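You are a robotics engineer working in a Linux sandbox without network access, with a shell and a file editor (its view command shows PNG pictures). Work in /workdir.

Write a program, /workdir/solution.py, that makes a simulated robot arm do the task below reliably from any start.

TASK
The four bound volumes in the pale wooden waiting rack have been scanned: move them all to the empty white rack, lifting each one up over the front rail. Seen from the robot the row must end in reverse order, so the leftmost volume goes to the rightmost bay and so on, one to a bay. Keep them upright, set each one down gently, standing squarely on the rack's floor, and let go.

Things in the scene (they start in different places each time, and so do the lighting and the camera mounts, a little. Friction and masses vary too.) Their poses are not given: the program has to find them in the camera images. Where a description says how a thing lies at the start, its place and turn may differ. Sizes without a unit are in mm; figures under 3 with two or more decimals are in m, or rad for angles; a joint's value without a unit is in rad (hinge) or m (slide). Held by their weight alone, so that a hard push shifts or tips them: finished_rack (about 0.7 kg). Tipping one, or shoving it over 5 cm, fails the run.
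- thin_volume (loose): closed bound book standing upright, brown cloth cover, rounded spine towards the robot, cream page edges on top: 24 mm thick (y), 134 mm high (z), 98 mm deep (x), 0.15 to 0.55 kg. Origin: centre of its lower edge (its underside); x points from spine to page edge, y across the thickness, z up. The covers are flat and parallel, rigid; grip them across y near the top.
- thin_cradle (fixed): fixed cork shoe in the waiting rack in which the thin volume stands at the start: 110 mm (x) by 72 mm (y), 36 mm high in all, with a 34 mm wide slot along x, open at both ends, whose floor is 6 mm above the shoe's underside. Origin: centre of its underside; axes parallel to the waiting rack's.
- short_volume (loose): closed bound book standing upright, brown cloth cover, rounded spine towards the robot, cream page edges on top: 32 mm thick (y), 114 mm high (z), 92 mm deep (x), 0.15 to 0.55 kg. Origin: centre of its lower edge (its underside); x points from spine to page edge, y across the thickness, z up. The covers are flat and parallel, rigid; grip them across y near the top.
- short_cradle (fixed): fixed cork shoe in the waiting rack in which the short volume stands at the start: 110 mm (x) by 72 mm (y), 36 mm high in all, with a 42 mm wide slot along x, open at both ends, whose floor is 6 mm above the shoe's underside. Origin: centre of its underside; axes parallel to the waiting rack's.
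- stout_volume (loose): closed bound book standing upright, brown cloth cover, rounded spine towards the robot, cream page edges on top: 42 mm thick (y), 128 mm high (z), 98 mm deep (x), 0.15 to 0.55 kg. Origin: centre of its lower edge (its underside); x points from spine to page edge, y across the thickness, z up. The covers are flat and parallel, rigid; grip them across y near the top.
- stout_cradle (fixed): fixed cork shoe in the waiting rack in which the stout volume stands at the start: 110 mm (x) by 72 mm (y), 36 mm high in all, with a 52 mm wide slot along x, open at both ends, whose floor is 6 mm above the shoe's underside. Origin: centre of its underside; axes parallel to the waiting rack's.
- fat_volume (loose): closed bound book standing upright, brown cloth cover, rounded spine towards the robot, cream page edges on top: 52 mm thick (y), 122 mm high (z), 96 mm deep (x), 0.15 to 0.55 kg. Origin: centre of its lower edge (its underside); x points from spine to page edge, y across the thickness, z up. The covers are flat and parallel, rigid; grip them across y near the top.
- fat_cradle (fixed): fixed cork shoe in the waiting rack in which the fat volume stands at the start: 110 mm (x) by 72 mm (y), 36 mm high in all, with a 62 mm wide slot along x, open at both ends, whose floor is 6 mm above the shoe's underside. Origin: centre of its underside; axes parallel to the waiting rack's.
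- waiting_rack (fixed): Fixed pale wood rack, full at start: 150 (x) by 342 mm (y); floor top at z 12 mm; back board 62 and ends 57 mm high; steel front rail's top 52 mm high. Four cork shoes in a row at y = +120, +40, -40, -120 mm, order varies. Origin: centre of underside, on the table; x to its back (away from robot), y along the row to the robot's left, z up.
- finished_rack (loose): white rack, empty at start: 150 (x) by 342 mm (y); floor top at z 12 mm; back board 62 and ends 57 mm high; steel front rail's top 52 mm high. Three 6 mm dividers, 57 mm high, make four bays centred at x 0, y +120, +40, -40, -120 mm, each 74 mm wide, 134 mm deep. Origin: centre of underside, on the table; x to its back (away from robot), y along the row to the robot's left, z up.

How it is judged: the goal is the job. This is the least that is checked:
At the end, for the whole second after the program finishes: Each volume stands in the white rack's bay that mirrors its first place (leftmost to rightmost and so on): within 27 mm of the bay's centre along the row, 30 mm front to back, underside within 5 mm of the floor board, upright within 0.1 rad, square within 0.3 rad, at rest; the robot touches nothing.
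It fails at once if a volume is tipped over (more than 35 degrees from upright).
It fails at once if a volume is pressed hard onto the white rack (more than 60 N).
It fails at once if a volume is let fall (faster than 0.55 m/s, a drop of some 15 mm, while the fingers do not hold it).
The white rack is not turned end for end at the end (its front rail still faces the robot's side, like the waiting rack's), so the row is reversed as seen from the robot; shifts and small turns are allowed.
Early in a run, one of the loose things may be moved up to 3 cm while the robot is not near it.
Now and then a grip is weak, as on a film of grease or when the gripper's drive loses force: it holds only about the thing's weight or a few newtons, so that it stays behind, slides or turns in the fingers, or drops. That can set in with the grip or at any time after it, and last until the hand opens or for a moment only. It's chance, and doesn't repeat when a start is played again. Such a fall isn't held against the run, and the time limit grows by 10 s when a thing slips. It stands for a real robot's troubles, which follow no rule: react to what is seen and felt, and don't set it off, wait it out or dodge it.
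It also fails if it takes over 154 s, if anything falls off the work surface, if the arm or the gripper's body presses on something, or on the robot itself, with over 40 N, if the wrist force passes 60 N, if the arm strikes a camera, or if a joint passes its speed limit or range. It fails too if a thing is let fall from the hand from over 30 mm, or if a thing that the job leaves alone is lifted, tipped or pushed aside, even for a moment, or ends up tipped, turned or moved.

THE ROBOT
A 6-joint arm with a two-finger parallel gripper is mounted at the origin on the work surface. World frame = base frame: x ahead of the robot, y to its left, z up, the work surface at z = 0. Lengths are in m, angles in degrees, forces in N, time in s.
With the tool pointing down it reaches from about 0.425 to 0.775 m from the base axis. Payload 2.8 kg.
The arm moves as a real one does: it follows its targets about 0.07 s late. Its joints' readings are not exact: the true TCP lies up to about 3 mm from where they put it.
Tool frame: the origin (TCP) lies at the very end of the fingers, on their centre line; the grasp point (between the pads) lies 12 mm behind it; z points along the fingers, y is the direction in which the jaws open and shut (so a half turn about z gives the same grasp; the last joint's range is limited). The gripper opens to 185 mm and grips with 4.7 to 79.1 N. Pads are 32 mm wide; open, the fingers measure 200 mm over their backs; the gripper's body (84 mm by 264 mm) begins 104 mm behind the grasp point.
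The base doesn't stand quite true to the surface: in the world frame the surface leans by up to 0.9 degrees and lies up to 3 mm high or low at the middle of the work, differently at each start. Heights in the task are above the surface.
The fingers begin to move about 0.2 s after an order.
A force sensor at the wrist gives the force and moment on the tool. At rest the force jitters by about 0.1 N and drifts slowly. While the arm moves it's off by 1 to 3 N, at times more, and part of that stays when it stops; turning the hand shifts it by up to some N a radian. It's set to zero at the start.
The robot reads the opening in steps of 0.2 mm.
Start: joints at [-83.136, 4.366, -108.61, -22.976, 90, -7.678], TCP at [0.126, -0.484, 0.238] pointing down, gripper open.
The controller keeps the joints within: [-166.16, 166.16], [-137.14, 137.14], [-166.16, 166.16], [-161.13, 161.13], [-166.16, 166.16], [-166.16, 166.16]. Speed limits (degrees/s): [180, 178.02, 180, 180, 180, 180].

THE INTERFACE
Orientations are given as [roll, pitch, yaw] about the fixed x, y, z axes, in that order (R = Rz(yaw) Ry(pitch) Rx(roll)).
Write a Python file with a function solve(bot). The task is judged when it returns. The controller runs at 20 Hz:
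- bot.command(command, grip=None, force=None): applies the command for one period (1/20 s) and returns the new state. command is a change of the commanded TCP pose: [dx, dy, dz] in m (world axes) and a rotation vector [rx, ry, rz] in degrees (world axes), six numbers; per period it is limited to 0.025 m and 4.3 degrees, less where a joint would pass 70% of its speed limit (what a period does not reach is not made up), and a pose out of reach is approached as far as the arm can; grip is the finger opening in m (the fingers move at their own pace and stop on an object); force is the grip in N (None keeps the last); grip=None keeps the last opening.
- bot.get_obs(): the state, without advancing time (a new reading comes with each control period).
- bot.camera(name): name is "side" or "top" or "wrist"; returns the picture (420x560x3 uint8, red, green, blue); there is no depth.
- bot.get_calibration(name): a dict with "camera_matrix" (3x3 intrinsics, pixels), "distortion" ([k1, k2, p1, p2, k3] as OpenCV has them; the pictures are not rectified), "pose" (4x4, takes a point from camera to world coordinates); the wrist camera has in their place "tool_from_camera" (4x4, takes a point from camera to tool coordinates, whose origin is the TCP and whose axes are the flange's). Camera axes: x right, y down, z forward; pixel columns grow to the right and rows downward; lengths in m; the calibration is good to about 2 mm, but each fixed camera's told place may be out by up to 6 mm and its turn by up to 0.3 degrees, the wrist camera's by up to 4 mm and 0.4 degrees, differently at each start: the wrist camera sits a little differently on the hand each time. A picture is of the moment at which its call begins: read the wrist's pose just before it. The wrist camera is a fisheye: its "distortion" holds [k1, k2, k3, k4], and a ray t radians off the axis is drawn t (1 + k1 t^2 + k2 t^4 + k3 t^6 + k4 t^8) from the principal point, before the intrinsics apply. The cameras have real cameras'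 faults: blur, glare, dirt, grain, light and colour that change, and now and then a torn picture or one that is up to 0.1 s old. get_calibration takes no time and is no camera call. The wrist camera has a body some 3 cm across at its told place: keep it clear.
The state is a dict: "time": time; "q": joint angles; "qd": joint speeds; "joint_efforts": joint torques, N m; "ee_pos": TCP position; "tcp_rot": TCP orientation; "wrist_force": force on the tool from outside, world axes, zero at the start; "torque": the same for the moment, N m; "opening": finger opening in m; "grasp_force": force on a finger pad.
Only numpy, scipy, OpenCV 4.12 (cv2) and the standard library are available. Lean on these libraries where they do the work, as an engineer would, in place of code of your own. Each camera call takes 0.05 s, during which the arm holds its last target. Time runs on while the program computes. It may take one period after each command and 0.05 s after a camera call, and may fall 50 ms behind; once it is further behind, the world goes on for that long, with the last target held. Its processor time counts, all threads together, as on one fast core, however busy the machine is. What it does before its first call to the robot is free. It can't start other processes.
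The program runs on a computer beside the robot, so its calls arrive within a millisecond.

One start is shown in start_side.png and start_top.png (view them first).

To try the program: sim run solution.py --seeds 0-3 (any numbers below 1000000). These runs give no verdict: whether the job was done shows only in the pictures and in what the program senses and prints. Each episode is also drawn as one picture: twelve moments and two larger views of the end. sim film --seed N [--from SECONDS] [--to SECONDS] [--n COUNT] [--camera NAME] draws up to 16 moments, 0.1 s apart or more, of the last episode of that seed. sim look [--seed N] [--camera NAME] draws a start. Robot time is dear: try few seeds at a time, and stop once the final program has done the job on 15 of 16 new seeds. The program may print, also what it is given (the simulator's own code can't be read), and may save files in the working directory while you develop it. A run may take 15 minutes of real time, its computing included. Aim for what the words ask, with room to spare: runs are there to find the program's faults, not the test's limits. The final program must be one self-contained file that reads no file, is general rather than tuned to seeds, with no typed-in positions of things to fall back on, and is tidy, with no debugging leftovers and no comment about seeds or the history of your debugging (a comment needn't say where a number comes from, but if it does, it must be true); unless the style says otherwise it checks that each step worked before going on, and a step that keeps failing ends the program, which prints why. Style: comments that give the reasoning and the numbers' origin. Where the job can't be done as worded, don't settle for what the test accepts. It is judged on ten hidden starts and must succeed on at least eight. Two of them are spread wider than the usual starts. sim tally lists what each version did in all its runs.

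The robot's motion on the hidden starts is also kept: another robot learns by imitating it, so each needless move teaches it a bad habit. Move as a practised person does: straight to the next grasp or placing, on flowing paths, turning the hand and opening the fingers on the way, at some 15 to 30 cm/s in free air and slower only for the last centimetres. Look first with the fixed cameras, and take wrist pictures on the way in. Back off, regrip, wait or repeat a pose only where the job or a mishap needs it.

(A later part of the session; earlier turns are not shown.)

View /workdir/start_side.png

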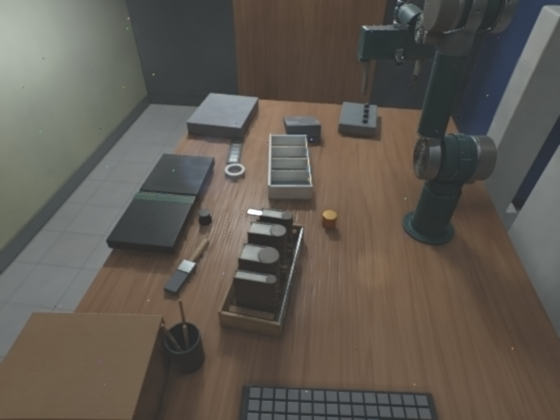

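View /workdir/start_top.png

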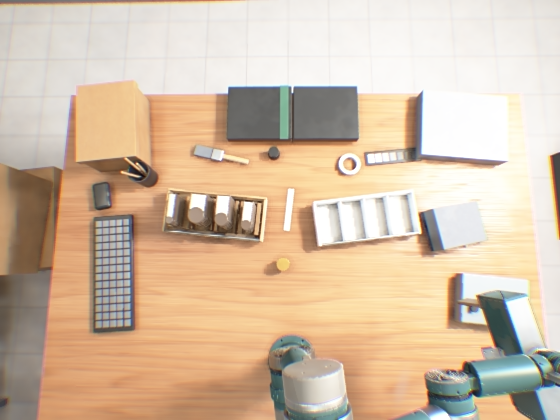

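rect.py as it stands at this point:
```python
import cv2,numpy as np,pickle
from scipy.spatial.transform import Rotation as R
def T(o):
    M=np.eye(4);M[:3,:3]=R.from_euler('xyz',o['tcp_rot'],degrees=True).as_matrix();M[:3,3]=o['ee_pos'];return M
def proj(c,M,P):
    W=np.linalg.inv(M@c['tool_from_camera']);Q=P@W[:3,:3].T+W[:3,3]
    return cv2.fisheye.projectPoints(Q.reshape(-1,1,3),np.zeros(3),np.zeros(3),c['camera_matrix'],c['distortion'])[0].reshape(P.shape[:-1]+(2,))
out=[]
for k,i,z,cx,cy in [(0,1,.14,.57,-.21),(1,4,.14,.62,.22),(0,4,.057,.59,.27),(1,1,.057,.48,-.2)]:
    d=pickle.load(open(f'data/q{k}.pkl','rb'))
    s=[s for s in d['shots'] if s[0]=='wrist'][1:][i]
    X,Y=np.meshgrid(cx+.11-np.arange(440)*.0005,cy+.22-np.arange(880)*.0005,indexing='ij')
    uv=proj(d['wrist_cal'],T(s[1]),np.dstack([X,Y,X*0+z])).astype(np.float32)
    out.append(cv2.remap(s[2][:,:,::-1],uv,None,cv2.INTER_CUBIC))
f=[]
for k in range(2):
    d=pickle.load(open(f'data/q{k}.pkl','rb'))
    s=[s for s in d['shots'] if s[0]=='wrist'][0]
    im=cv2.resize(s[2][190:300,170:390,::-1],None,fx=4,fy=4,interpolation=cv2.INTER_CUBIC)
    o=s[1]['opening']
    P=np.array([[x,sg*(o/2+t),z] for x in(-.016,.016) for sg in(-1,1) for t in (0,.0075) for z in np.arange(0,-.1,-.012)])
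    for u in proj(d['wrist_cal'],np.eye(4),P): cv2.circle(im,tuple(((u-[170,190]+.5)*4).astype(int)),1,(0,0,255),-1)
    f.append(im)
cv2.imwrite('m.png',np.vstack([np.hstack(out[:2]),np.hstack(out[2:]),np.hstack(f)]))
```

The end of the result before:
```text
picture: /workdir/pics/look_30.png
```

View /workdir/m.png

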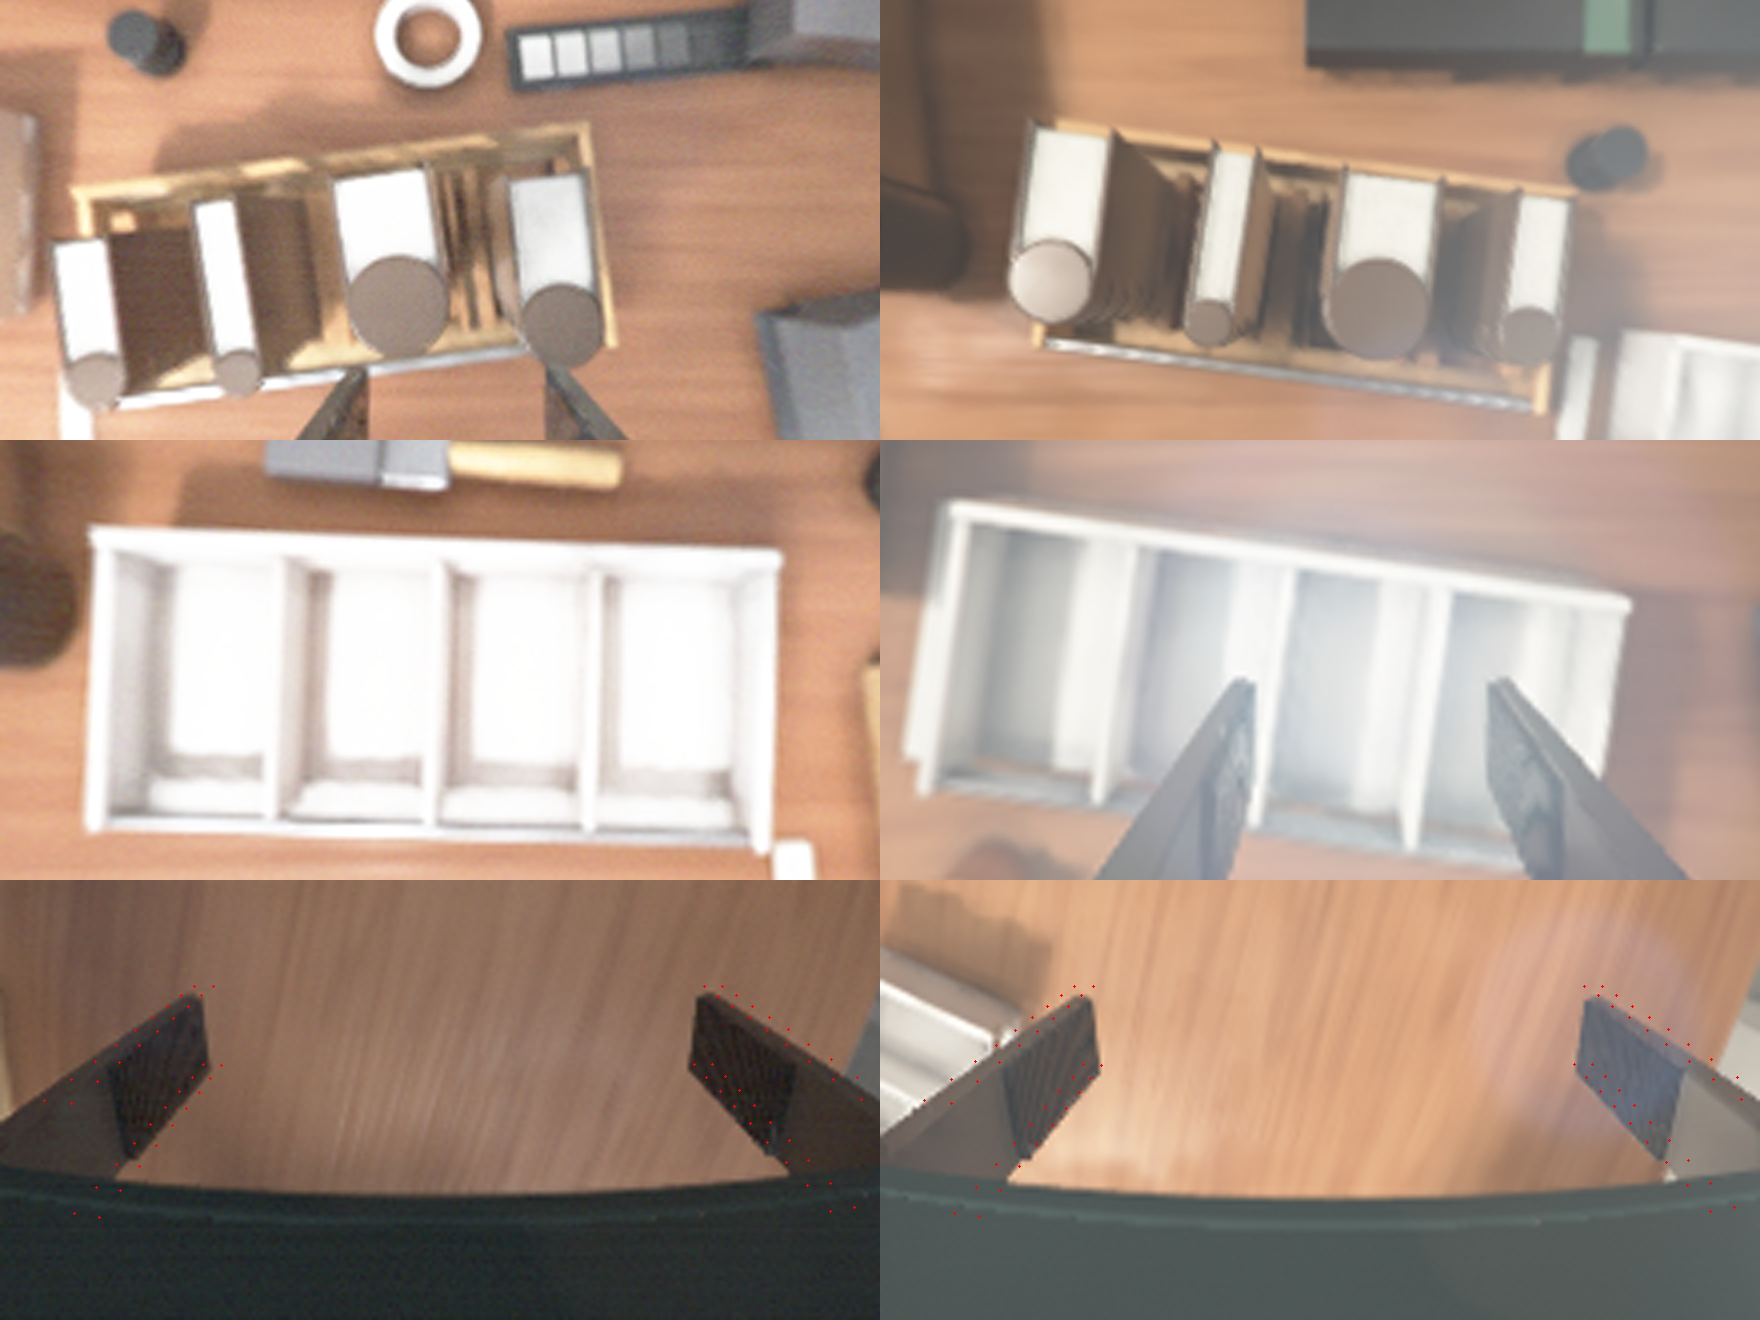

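```bash
cd /workdir; cat > vision.py <<'E'
import itertools
from collections import namedtuple

import cv2
import numpy as np
from scipy.spatial.transform import Rotation

cv2.setNumThreads(1)        # processor time is counted over all threads

# ---------------------------------------------------------------- the things
# Sizes in m, from the task unless marked "pictures" (measured in wrist pictures).
Size = namedtuple("Size", "name thick high deep")
SIZES = (Size("thin", 0.024, 0.134, 0.098), Size("short", 0.032, 0.114, 0.092),
         Size("stout", 0.042, 0.128, 0.098), Size("fat", 0.052, 0.122, 0.096))
ROW = (0.120, 0.040, -0.040, -0.120)    # shoes and bays, from the robot's left to its right
RACK_X, RACK_Y = 0.075, 0.171           # half the depth and half the length of a rack
FLOOR, RAIL, RIM, BACK = 0.012, 0.052, 0.057, 0.062     # heights of a rack's parts
SHOE_FLOOR = FLOOR + 0.006
COVER = 0.0025              # the page block is set in by this much all round (pictures)
PAD_X = 0.016               # half the width of a pad
FINGER = 0.0075             # thickness of a finger: (200 - 185) / 2 mm
PALM = 0.116                # from the TCP back to the gripper's body: 12 + 104 mm


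def pose(xyz=(0, 0, 0), rpy=(0, 0, 0)):
    """4x4 matrix from a position and roll, pitch, yaw in rad."""
    m = np.eye(4)
    m[:3, :3] = Rotation.from_euler("xyz", rpy).as_matrix()
    m[:3, 3] = xyz
    return m


def apply(m, points):
    return np.asarray(points) @ m[:3, :3].T + m[:3, 3]


def yaw_of(m):
    return np.arctan2(m[1, 0], m[0, 0])


# An outline is an n x 6 array: points on a thing's edges, in its own frame, each with the
# direction that leads across the edge from the bright side to the dark side.
def edge(start, end, to_dark, count):
    return np.hstack([np.linspace(start, end, count), np.tile(to_dark, (count, 1))])


def page_outline(size):
    """The cream page block on top of a volume, notched by the round spine."""
    r, z = size.thick / 2, size.high - 0.001
    half, far, hub = r - COVER, size.deep / 2 - COVER, r - size.deep / 2
    sides = [edge((hub + 0.6 * r + 0.004, s * half, z), (far - 0.004, s * half, z), (0, s, 0), 14)
             for s in (-1, 1)]
    fore = edge((far, 0.003 - half, z), (far, half - 0.003, z), (1, 0, 0), 8)
    a = np.linspace(-0.6, 0.6, 8)
    out = np.column_stack([np.cos(a), np.sin(a), 0 * a])
    notch = np.hstack([(hub, 0, size.high) + r * out, -out])
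    return np.vstack(sides + [fore, notch])


def rack_outline():
    """The white rack's rim against the darker table."""
    x, y = RACK_X - 0.008, RACK_Y - 0.008
    return np.vstack([edge((RACK_X, -y, BACK), (RACK_X, y, BACK), (1, 0, 0), 40),
                      edge((-x, RACK_Y, RIM), (x, RACK_Y, RIM), (0, 1, 0), 25),
                      edge((-x, -RACK_Y, RIM), (x, -RACK_Y, RIM), (0, -1, 0), 25)])


def finger_outline(opening):
    """The dark fingers against the table, in the tool frame."""
    parts = []
    for s in (-1, 1):
        inner, outer = s * opening / 2, s * (opening / 2 + FINGER)
        parts += [edge((-0.012, inner, 0), (0.012, inner, 0), (0, s, 0), 10),
                  edge((-PAD_X, inner, -0.005), (-PAD_X, inner, -0.045), (1, 0, 0), 10),
                  edge((PAD_X, outer, -0.008), (PAD_X, outer, -0.045), (-1, 0, 0), 10)]
    return np.vstack(parts)


def volume_box(size, at):
    """A box that hides what lies behind it: its pose and two opposite corners."""
    return at, (-size.deep / 2, -size.thick / 2, 0), (size.deep / 2, size.thick / 2, size.high)


def hand_boxes(tool, opening):
    boxes = [(tool, (-0.042, -0.132, -0.2), (0.042, 0.132, -PALM))]
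    for s in (-1, 1):
        near, far = sorted((s * opening / 2, s * (opening / 2 + FINGER)))
        boxes.append((tool, (-PAD_X, near, -PALM), (PAD_X, far, 0)))
    return boxes


# -------------------------------------------------------------------- vision
Fit = namedtuple("Fit", "pose share")   # share: the part of the outline found in the picture


class View:
    """One picture, with the camera's pose, in which outlines can be fitted."""

    def __init__(self, picture, calibration, camera_pose):
        self.k, self.dist = calibration["camera_matrix"], calibration["distortion"]
        self.fisheye = "tool_from_camera" in calibration
        self.pose, self.from_world = camera_pose, np.linalg.inv(camera_pose)
        # Red is left out: white and cream differ from wood and brown cloth in green and blue.
        grey = cv2.transform(picture.astype(np.float32), np.array([[0, 0.5, 0.5]]))
        self.grey = cv2.GaussianBlur(grey, (0, 0), 0.7)
        self.slope = cv2.merge([cv2.Sobel(self.grey, -1, 1, 0, scale=1 / 8),
                                cv2.Sobel(self.grey, -1, 0, 1, scale=1 / 8)])

    def project(self, points):
        rays = apply(self.from_world, points).reshape(-1, 1, 3)
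        lens = cv2.fisheye.projectPoints if self.fisheye else cv2.projectPoints
        return lens(rays, np.zeros(3), np.zeros(3), self.k, self.dist)[0].reshape(-1, 2)

    def visible(self, points, boxes):
        """Which points have a free line of sight past the boxes, grown by 4 mm for their error."""
        free = np.ones(len(points), bool)
        for at, low, high in boxes:
            to_box = np.linalg.inv(at)
            eye = apply(to_box, self.pose[:3, 3])
            ray = apply(to_box, points) - eye + 1e-12
            a, b = (np.subtract(low, 0.004) - eye) / ray, (np.add(high, 0.004) - eye) / ray
            enter, leave = np.minimum(a, b).max(1), np.maximum(a, b).min(1)
            free &= (enter > leave) | (enter > 1) | (leave < 0)
        return free

    def _linearise(self, outline, at):
        """Pixels of an outline, its bright-to-dark normals there, and the pixels' motion per
        unit of x, y, z, roll, pitch and yaw of the thing in its own frame."""
        p, step = outline[:, :3], 1e-4
        pixels = self.project(apply(at, np.vstack([p] + [p + step * e for e in np.eye(3)])))
        pixels = pixels.reshape(4, -1, 2)
        shift = (pixels[1:] - pixels[0]).transpose(1, 2, 0) / step
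        turn = np.cross(p[:, None, :], shift)
        along = np.einsum("nij,nj->ni", shift, outline[:, 6:])
        normal = np.column_stack([along[:, 1], -along[:, 0]])
        normal *= np.sign(np.einsum("ni,nij,nj->n", normal, shift, outline[:, 3:6]))[:, None]
        normal /= np.linalg.norm(normal, axis=1, keepdims=True) + 1e-12
        return pixels[0], normal, np.concatenate([shift, turn], axis=2)

    def _contrast(self, pixels, normal):
        """Fall in brightness per pixel across the edges; pixels is n x m x 2."""
        slope = cv2.remap(self.slope, pixels.astype(np.float32), None, cv2.INTER_LINEAR)
        return -(slope[..., 0] * normal[:, :1] + slope[..., 1] * normal[:, 1:])

    def fit(self, outline, guess, reach, boxes=()):
        """Fit an outline near a guessed pose. reach is how far off the guess may be in
        x, y, z, roll, pitch and yaw, in the thing's frame; 0 holds that coordinate."""
        reach, total = np.asarray(reach, float), len(outline)
        outline = outline[self.visible(apply(guess, outline[:, :3]), boxes)]
        if len(outline) < 0.3 * total:
            return Fit(guess, 0.0)

        # First a grid search in steps of 1.5 pixels, over the coordinates that can move the
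        # outline further than that. The square root stops a few harsh edges from deciding it.
        pixels, normal, motion = self._linearise(outline, guess)
        sweep = reach * np.sqrt(np.mean(np.sum(motion ** 2, axis=1), axis=0))
        axes = [np.linspace(-r, r, 2 * n + 1) if n else [0.0]
                for r, n in zip(reach, np.round(sweep / 1.5).astype(int))]
        grid = np.array(list(itertools.product(*axes)), np.float32)
        some = slice(None, None, 2)
        trial = pixels[some, None].astype(np.float32) + grid @ motion[some].astype(np.float32).transpose(0, 2, 1)
        score = np.sqrt(np.maximum(self._contrast(trial, normal[some]), 0)).sum(0)
        moved = grid[np.argmax(score)].astype(float)

        # Then Gauss-Newton on the sub-pixel edge nearest to each point, outliers weighted down.
        offsets = np.arange(-2.5, 2.51, 0.25)
        for _ in range(4):
            pixels, normal, motion = self._linearise(outline, guess @ pose(moved[:3], moved[3:]))
            profile = self._contrast(pixels[:, None] + offsets[:, None] * normal[:, None], normal)
            peak = profile.max(1)
            crest = np.maximum(profile - 0.7 * peak[:, None], 0) + 1e-9
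            miss = crest @ offsets / crest.sum(1)
            strong = peak > 3.0     # grey levels per pixel; wood grain and noise stay below it
            weight = strong / (1 + (miss / 0.6) ** 2)
            rows = np.einsum("ni,nij->nj", normal, motion) * reach
            scaled = np.divide(moved, reach, out=np.zeros(6), where=reach > 0)
            moved += reach * np.linalg.solve(rows.T @ (weight[:, None] * rows) + np.eye(6),
                                             rows.T @ (weight * miss) - scaled)
        return Fit(guess @ pose(moved[:3], moved[3:]), np.mean(strong & (np.abs(miss) < 1.0)))
E
python3 - <<'E'
import re
s=open('/workdir/vision.py').read()
s=s.replace('''# An outline is an n x 6 array: points on a thing's edges, in its own frame, each with the
# direction that leads across the edge from the bright side to the dark side.
def edge(start, end, to_dark, count):
    return np.hstack([np.linspace(start, end, count), np.tile(to_dark, (count, 1))])
''','''# An outline is an n x 9 array: points on a thing's edges, in its own frame, each with the
# direction across the edge from its bright side to its dark side, and the direction along it.
def edge(start, end, to_dark, count):
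    directions = np.concatenate([to_dark, np.subtract(end, start)])
    return np.hstack([np.linspace(start, end, count), np.tile(directions, (count, 1))])
''')
s=s.replace("-out])","-out, np.cross(out, (0, 0, 1))])")
s+='''

CELL = 0.004                # m per pixel of the plan views; the top camera resolves about 3 mm


def plan_view(flat, view, frame, half_x, half_y):
    """The undistorted picture flat, redrawn on frame's x-y plane: rows run along x."""
    nx, ny = round(half_x / CELL), round(half_y / CELL)
    cells = np.array([[0, CELL, -nx * CELL], [CELL, 0, -ny * CELL], [0, 0, 0], [0, 0, 1]])
    homography = view.k @ (view.from_world @ frame @ cells)[:3]
    return cv2.warpPerspective(flat, homography, (2 * ny + 1, 2 * nx + 1),
                               flags=cv2.INTER_LINEAR | cv2.WARP_INVERSE_MAP,
                               borderMode=cv2.BORDER_REPLICATE)


def template(half_x, half_y, bright):
    """A plan view of the region bright(x, y), drawn five times finer and then averaged."""
    nx, ny = 2 * round(half_x / CELL) + 1, 2 * round(half_y / CELL) + 1
    x, y = (np.mgrid[:5 * nx, :5 * ny] + 0.5) * CELL / 5
    fine = bright(x - nx * CELL / 2, y - ny * CELL / 2).astype(np.float32)
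    return cv2.GaussianBlur(cv2.resize(fine, (ny, nx), interpolation=cv2.INTER_AREA), (0, 0), 0.6)


def page_template(size):
    r = size.thick / 2
    hub = r - size.deep / 2
    return template(0.056, 0.036, lambda x, y: (np.abs(y) < r - COVER) & (np.hypot(x - hub, y) > r)
                    & (x > hub) & (x < size.deep / 2 - COVER))


PAGE_TEMPLATES = [page_template(size) for size in SIZES]
RACK_TEMPLATE = template(RACK_X + 0.016, RACK_Y + 0.016,
                         lambda x, y: (np.abs(x) < RACK_X) & (np.abs(y) < RACK_Y))


def match(plan, pattern):
    """Normalised correlation with the pattern centred on each cell; it shrugs off glare."""
    score = cv2.matchTemplate(plan, pattern, cv2.TM_CCOEFF_NORMED)
    nx, ny = np.array(pattern.shape) // 2
    return cv2.copyMakeBorder(score, nx, nx, ny, ny, cv2.BORDER_CONSTANT, value=0)


def best_cell(score, frame):
    """The highest score in a plan view, and the pose on the table beneath it."""
    cell = np.unravel_index(np.argmax(score), score.shape)
    x, y = (np.array(cell) - np.array(score.shape) // 2) * CELL
    return score[cell], frame @ pose((x, y, -frame[2, 3]))


def survey(view):
    """Search the arm's reach in the top picture for both racks. Returns (score, pose) of the
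    white rack and (score, pose, sizes from left to right) of the row of volumes."""
    flat = cv2.undistort(view.grey, view.k, view.dist)
    middle = (0.425 + 0.775) / 2
    racks, rows = [], []
    for yaw in np.radians(np.arange(-36, 37, 4)):
        half_x = 0.26 + 0.35 * abs(np.sin(yaw))     # covers the reach however the view is turned
        frame = pose((middle, 0, RIM), (0, 0, yaw))
        racks.append(best_cell(match(plan_view(flat, view, frame, half_x, 0.62), RACK_TEMPLATE), frame))

        # Four page blocks of middling size at the shoes' spacing, each free to be a cell off.
        frame = pose((middle, 0, SHOE_FLOOR + 0.125), (0, 0, yaw))
        pages = match(plan_view(flat, view, frame, half_x, 0.62), np.mean(PAGE_TEMPLATES, axis=0))
        pages = cv2.dilate(pages, np.ones((5, 3), np.uint8))
        rows.append(best_cell(np.mean([np.roll(pages, -round(y / CELL), 1) for y in ROW], 0), frame))
    row = max(rows, key=lambda found: found[0])[1]

    # Which volume stands where: each size is tried in each shoe, at the height of its own top.
    scores, places = np.zeros((4, 4)), {}
    for (i, y), (j, size) in itertools.product(enumerate(ROW), enumerate(SIZES)):
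        frame = row @ pose((0, y, SHOE_FLOOR + size.high))
        scores[i, j], places[i, j] = best_cell(
            match(plan_view(flat, view, frame, 0.056 + 0.028, 0.036 + 0.012), PAGE_TEMPLATES[j]), frame)
    shoes, order = linear_sum_assignment(scores, maximize=True)
    volumes = [(SIZES[j], places[i, j] @ pose((0, 0, SHOE_FLOOR))) for i, j in zip(shoes, order)]
    return max(racks, key=lambda found: found[0]), (scores[shoes, order].mean(), volumes), scores
'''
s=s.replace("from scipy.spatial","from scipy.optimize import linear_sum_assignment\nfrom scipy.spatial")
open('/workdir/vision.py','w').write(s)
E
cat > t1.py <<'E'
from vision import *
import pickle,time,sys
np.set_printoptions(precision=3,suppress=True,linewidth=150)
cal=pickle.load(open('data/q0.pkl','rb'))['top_cal']
out=[]
for n in [1,2,3,4]+list(range(7,31)):
    im=cv2.imread(f'pics/look_{n}.png')
    t=time.process_time()
    v=View(im[:,:,::-1],cal,cal['pose'])
    (sr,r),(sb,vols),sc=survey(v)
    f=v.fit(rack_outline(),r,(.01,.01,0,0,0,.05))
    fs=[v.fit(page_outline(s),p,(.006,.006,0,0,0,.07)) for s,p in vols]
    t=time.process_time()-t
    tot=sorted([sum(sc[i,j] for i,j in enumerate(p)) for p in itertools.permutations(range(4))])
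    print(n,f'{t:.2f} rack {sr:.2f} {f.share:.2f}',f.pose[:2,3],round(np.degrees(yaw_of(f.pose)),1),f'books {sb:.2f} margin {tot[-1]-tot[-2]:.2f}',[s.name for s,_ in vols],np.array([f.share for f in fs]),np.degrees([yaw_of(f.pose) for f in fs]).round(1))
    big=cv2.resize(im[120:280,130:450],None,fx=2,fy=2,interpolation=cv2.INTER_CUBIC)
    for o,p in [(rack_outline(),f.pose)]+[(page_outline(s),g.pose) for (s,_),g in zip(vols,fs)]:
        for u in v.project(apply(p,o[:,:3])): cv2.circle(big,tuple(((u-[130,120]+.5)*2).astype(int)),0,(0,0,255),-1)
    out.append(big)
out+=[out[0]*0]*2
for k in range(2): cv2.imwrite(f'w{k}.png',np.vstack([np.hstack(out[15*k+3*i:15*k+3*i+3]) for i in range(5)]))
E
OMP_NUM_THREADS=1 python3 t1.py
```

View /workdir/w0.png

View /workdir/w1.png

```text
1 0.35 rack 0.82 0.44 [ 0.447 -0.214] 3.0 books 0.91 margin 0.17 ['thin', 'stout', 'short', 'fat'] [1. 1. 1. 1.] [ -9.2 -10.2  -9.6 -10. ]
2 0.29 rack 0.86 1.00 [0.545 0.287] -1.5 books 0.90 margin 0.13 ['short', 'thin', 'fat', 'stout'] [0.977 1.    1.    1.   ] [ 9.4 10.  10.4  7.5]
3 0.27 rack 0.83 1.00 [ 0.44  -0.166] -10.0 books 0.90 margin 0.14 ['stout', 'thin', 'fat', 'short'] [1.    1.    1.    0.977] [ -9.3 -10.4  -8.3  -8.2]
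4 0.21 rack 0.73 1.00 [0.418 0.252] -8.3 books 0.92 margin 0.15 ['thin', 'fat', 'short', 'stout'] [1. 1. 1. 1.] [ 0.3 -0.9 -1.7 -1.5]
7 0.23 rack 0.85 1.00 [ 0.457 -0.229] -7.6 books 0.94 margin 0.14 ['fat', 'stout', 'short', 'thin'] [1.    0.977 1.    1.   ] [-11.5 -12.2 -11.1 -11.3]
8 0.22 rack 0.78 0.72 [0.495 0.292] -8.6 books 0.93 margin 0.18 ['stout', 'fat', 'short', 'thin'] [1. 1. 1. 1.] [-4.5 -4.5 -5.6 -6.4]
9 0.25 rack 0.83 1.00 [ 0.533 -0.192] -4.7 books 0.92 margin 0.19 ['thin', 'short', 'fat', 'stout'] [1. 1. 1. 1.] [-3.1 -3.3 -2.1 -3.6]
10 0.26 rack 0.71 1.00 [0.429 0.309] 3.0 books 0.91 margin 0.19 ['short', 'fat', 'thin', 'stout'] [1. 1. 1. 1.] [-5.7 -6.1 -6.6 -7.3]
11 0.26 rack 0.78 1.00 [ 0.444 -0.173] -5.3 books 0.93 margin 0.16 ['thin', 'short', 'stout', 'fat'] [1.    1.    1.    0.977] [2.8 1.1 1.7 2.5]
12 0.29 rack 0.74 1.00 [0.616 0.226] 7.2 books 0.82 margin 0.13 ['thin', 'stout', 'fat', 'short'] [0.682 0.795 1.    1.   ] [3.5 4.8 5.6 4.3]
13 0.27 rack 0.89 1.00 [ 0.545 -0.154] 2.9 books 0.90 margin 0.19 ['fat', 'short', 'thin', 'stout'] [1. 1. 1. 1.] [-8.4 -8.7 -7.7 -8.1]
14 0.25 rack 0.74 0.99 [ 0.365 -0.217] -6.9 books 0.85 margin 0.16 ['fat', 'thin', 'stout', 'short'] [1.    1.    0.795 1.   ] [ -8.8 -10.3 -10.8 -10.7]
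15 0.24 rack 0.86 0.72 [0.489 0.309] -8.4 books 0.88 margin 0.11 ['thin', 'short', 'stout', 'fat'] [0.818 1.    1.    1.   ] [-6.6 -6.8 -7.4 -6.5]
16 0.24 rack 0.63 1.00 [0.602 0.21 ] -9.2 books 0.92 margin 0.12 ['thin', 'short', 'stout', 'fat'] [0.977 0.977 1.    1.   ] [-4.9 -3.6 -1.9 -4.2]
17 0.28 rack 0.70 0.72 [0.508 0.295] 1.3 books 0.91 margin 0.15 ['thin', 'stout', 'short', 'fat'] [1. 1. 1. 1.] [5.  2.7 3.2 3.1]
18 0.27 rack 0.71 1.00 [ 0.472 -0.201] -4.7 books 0.92 margin 0.17 ['stout', 'thin', 'fat', 'short'] [1. 1. 1. 1.] [-11.2 -11.  -11.2 -11.8]
19 0.33 rack 0.83 1.00 [0.408 0.302] 6.2 books 0.88 margin 0.15 ['stout', 'fat', 'short', 'thin'] [1. 1. 1. 1.] [-1.4 -1.7 -2.6 -1.6]
20 0.27 rack 0.87 0.70 [ 0.51 -0.23] -0.3 books 0.89 margin 0.18 ['thin', 'short', 'stout', 'fat'] [0.841 1.    1.    1.   ] [-2.4 -2.4 -2.9 -4.3]
21 0.28 rack 0.89 1.00 [0.585 0.244] -1.0 books 0.92 margin 0.18 ['short', 'thin', 'fat', 'stout'] [1.    0.864 1.    1.   ] [-10.4  -9.5  -9.   -9. ]
22 0.27 rack 0.68 1.00 [0.392 0.27 ] -0.4 books 0.92 margin 0.12 ['fat', 'short', 'thin', 'stout'] [1. 1. 1. 1.] [-8.4 -8.6 -8.  -8.9]
23 0.28 rack 0.89 1.00 [0.468 0.199] 7.0 books 0.93 margin 0.19 ['stout', 'thin', 'short', 'fat'] [1. 1. 1. 1.] [-2.4 -2.3 -1.  -1.8]
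24 0.27 rack 0.74 1.00 [ 0.484 -0.217] -7.2 books 0.85 margin 0.13 ['thin', 'stout', 'short', 'fat'] [0.977 1.    1.    0.977] [-6.6 -8.6 -7.4 -6.9]
25 0.30 rack 0.62 0.72 [0.405 0.28 ] 5.2 books 0.93 margin 0.12 ['fat', 'short', 'thin', 'stout'] [1.    1.    0.955 1.   ] [2.4 3.  2.3 2.2]
26 0.25 rack 0.64 1.00 [ 0.556 -0.238] -7.6 books 0.91 margin 0.18 ['fat', 'stout', 'thin', 'short'] [1. 1. 1. 1.] [-8.4 -9.1 -8.2 -9.3]
27 0.27 rack 0.64 0.93 [0.415 0.257] -9.7 books 0.93 margin 0.19 ['stout', 'fat', 'short', 'thin'] [0.977 0.977 1.    0.955] [ 0.2 -1.4 -2.1 -1.7]
28 0.27 rack 0.63 1.00 [ 0.418 -0.135] 5.3 books 0.91 margin 0.16 ['stout', 'short', 'thin', 'fat'] [0.795 0.886 1.    1.   ] [-0.9 -3.  -2.  -1.1]
29 0.26 rack 0.83 1.00 [ 0.483 -0.112] -8.3 books 0.91 margin 0.11 ['short', 'thin', 'fat', 'stout'] [1.    1.    1.    0.955] [2.4 1.5 1.6 1.7]
30 0.28 rack 0.70 1.00 [0.595 0.258] -7.6 books 0.90 margin 0.17 ['short', 'thin', 'stout', 'fat'] [1. 1. 1. 1.] [-4.7 -6.7 -5.4 -5. ]
```

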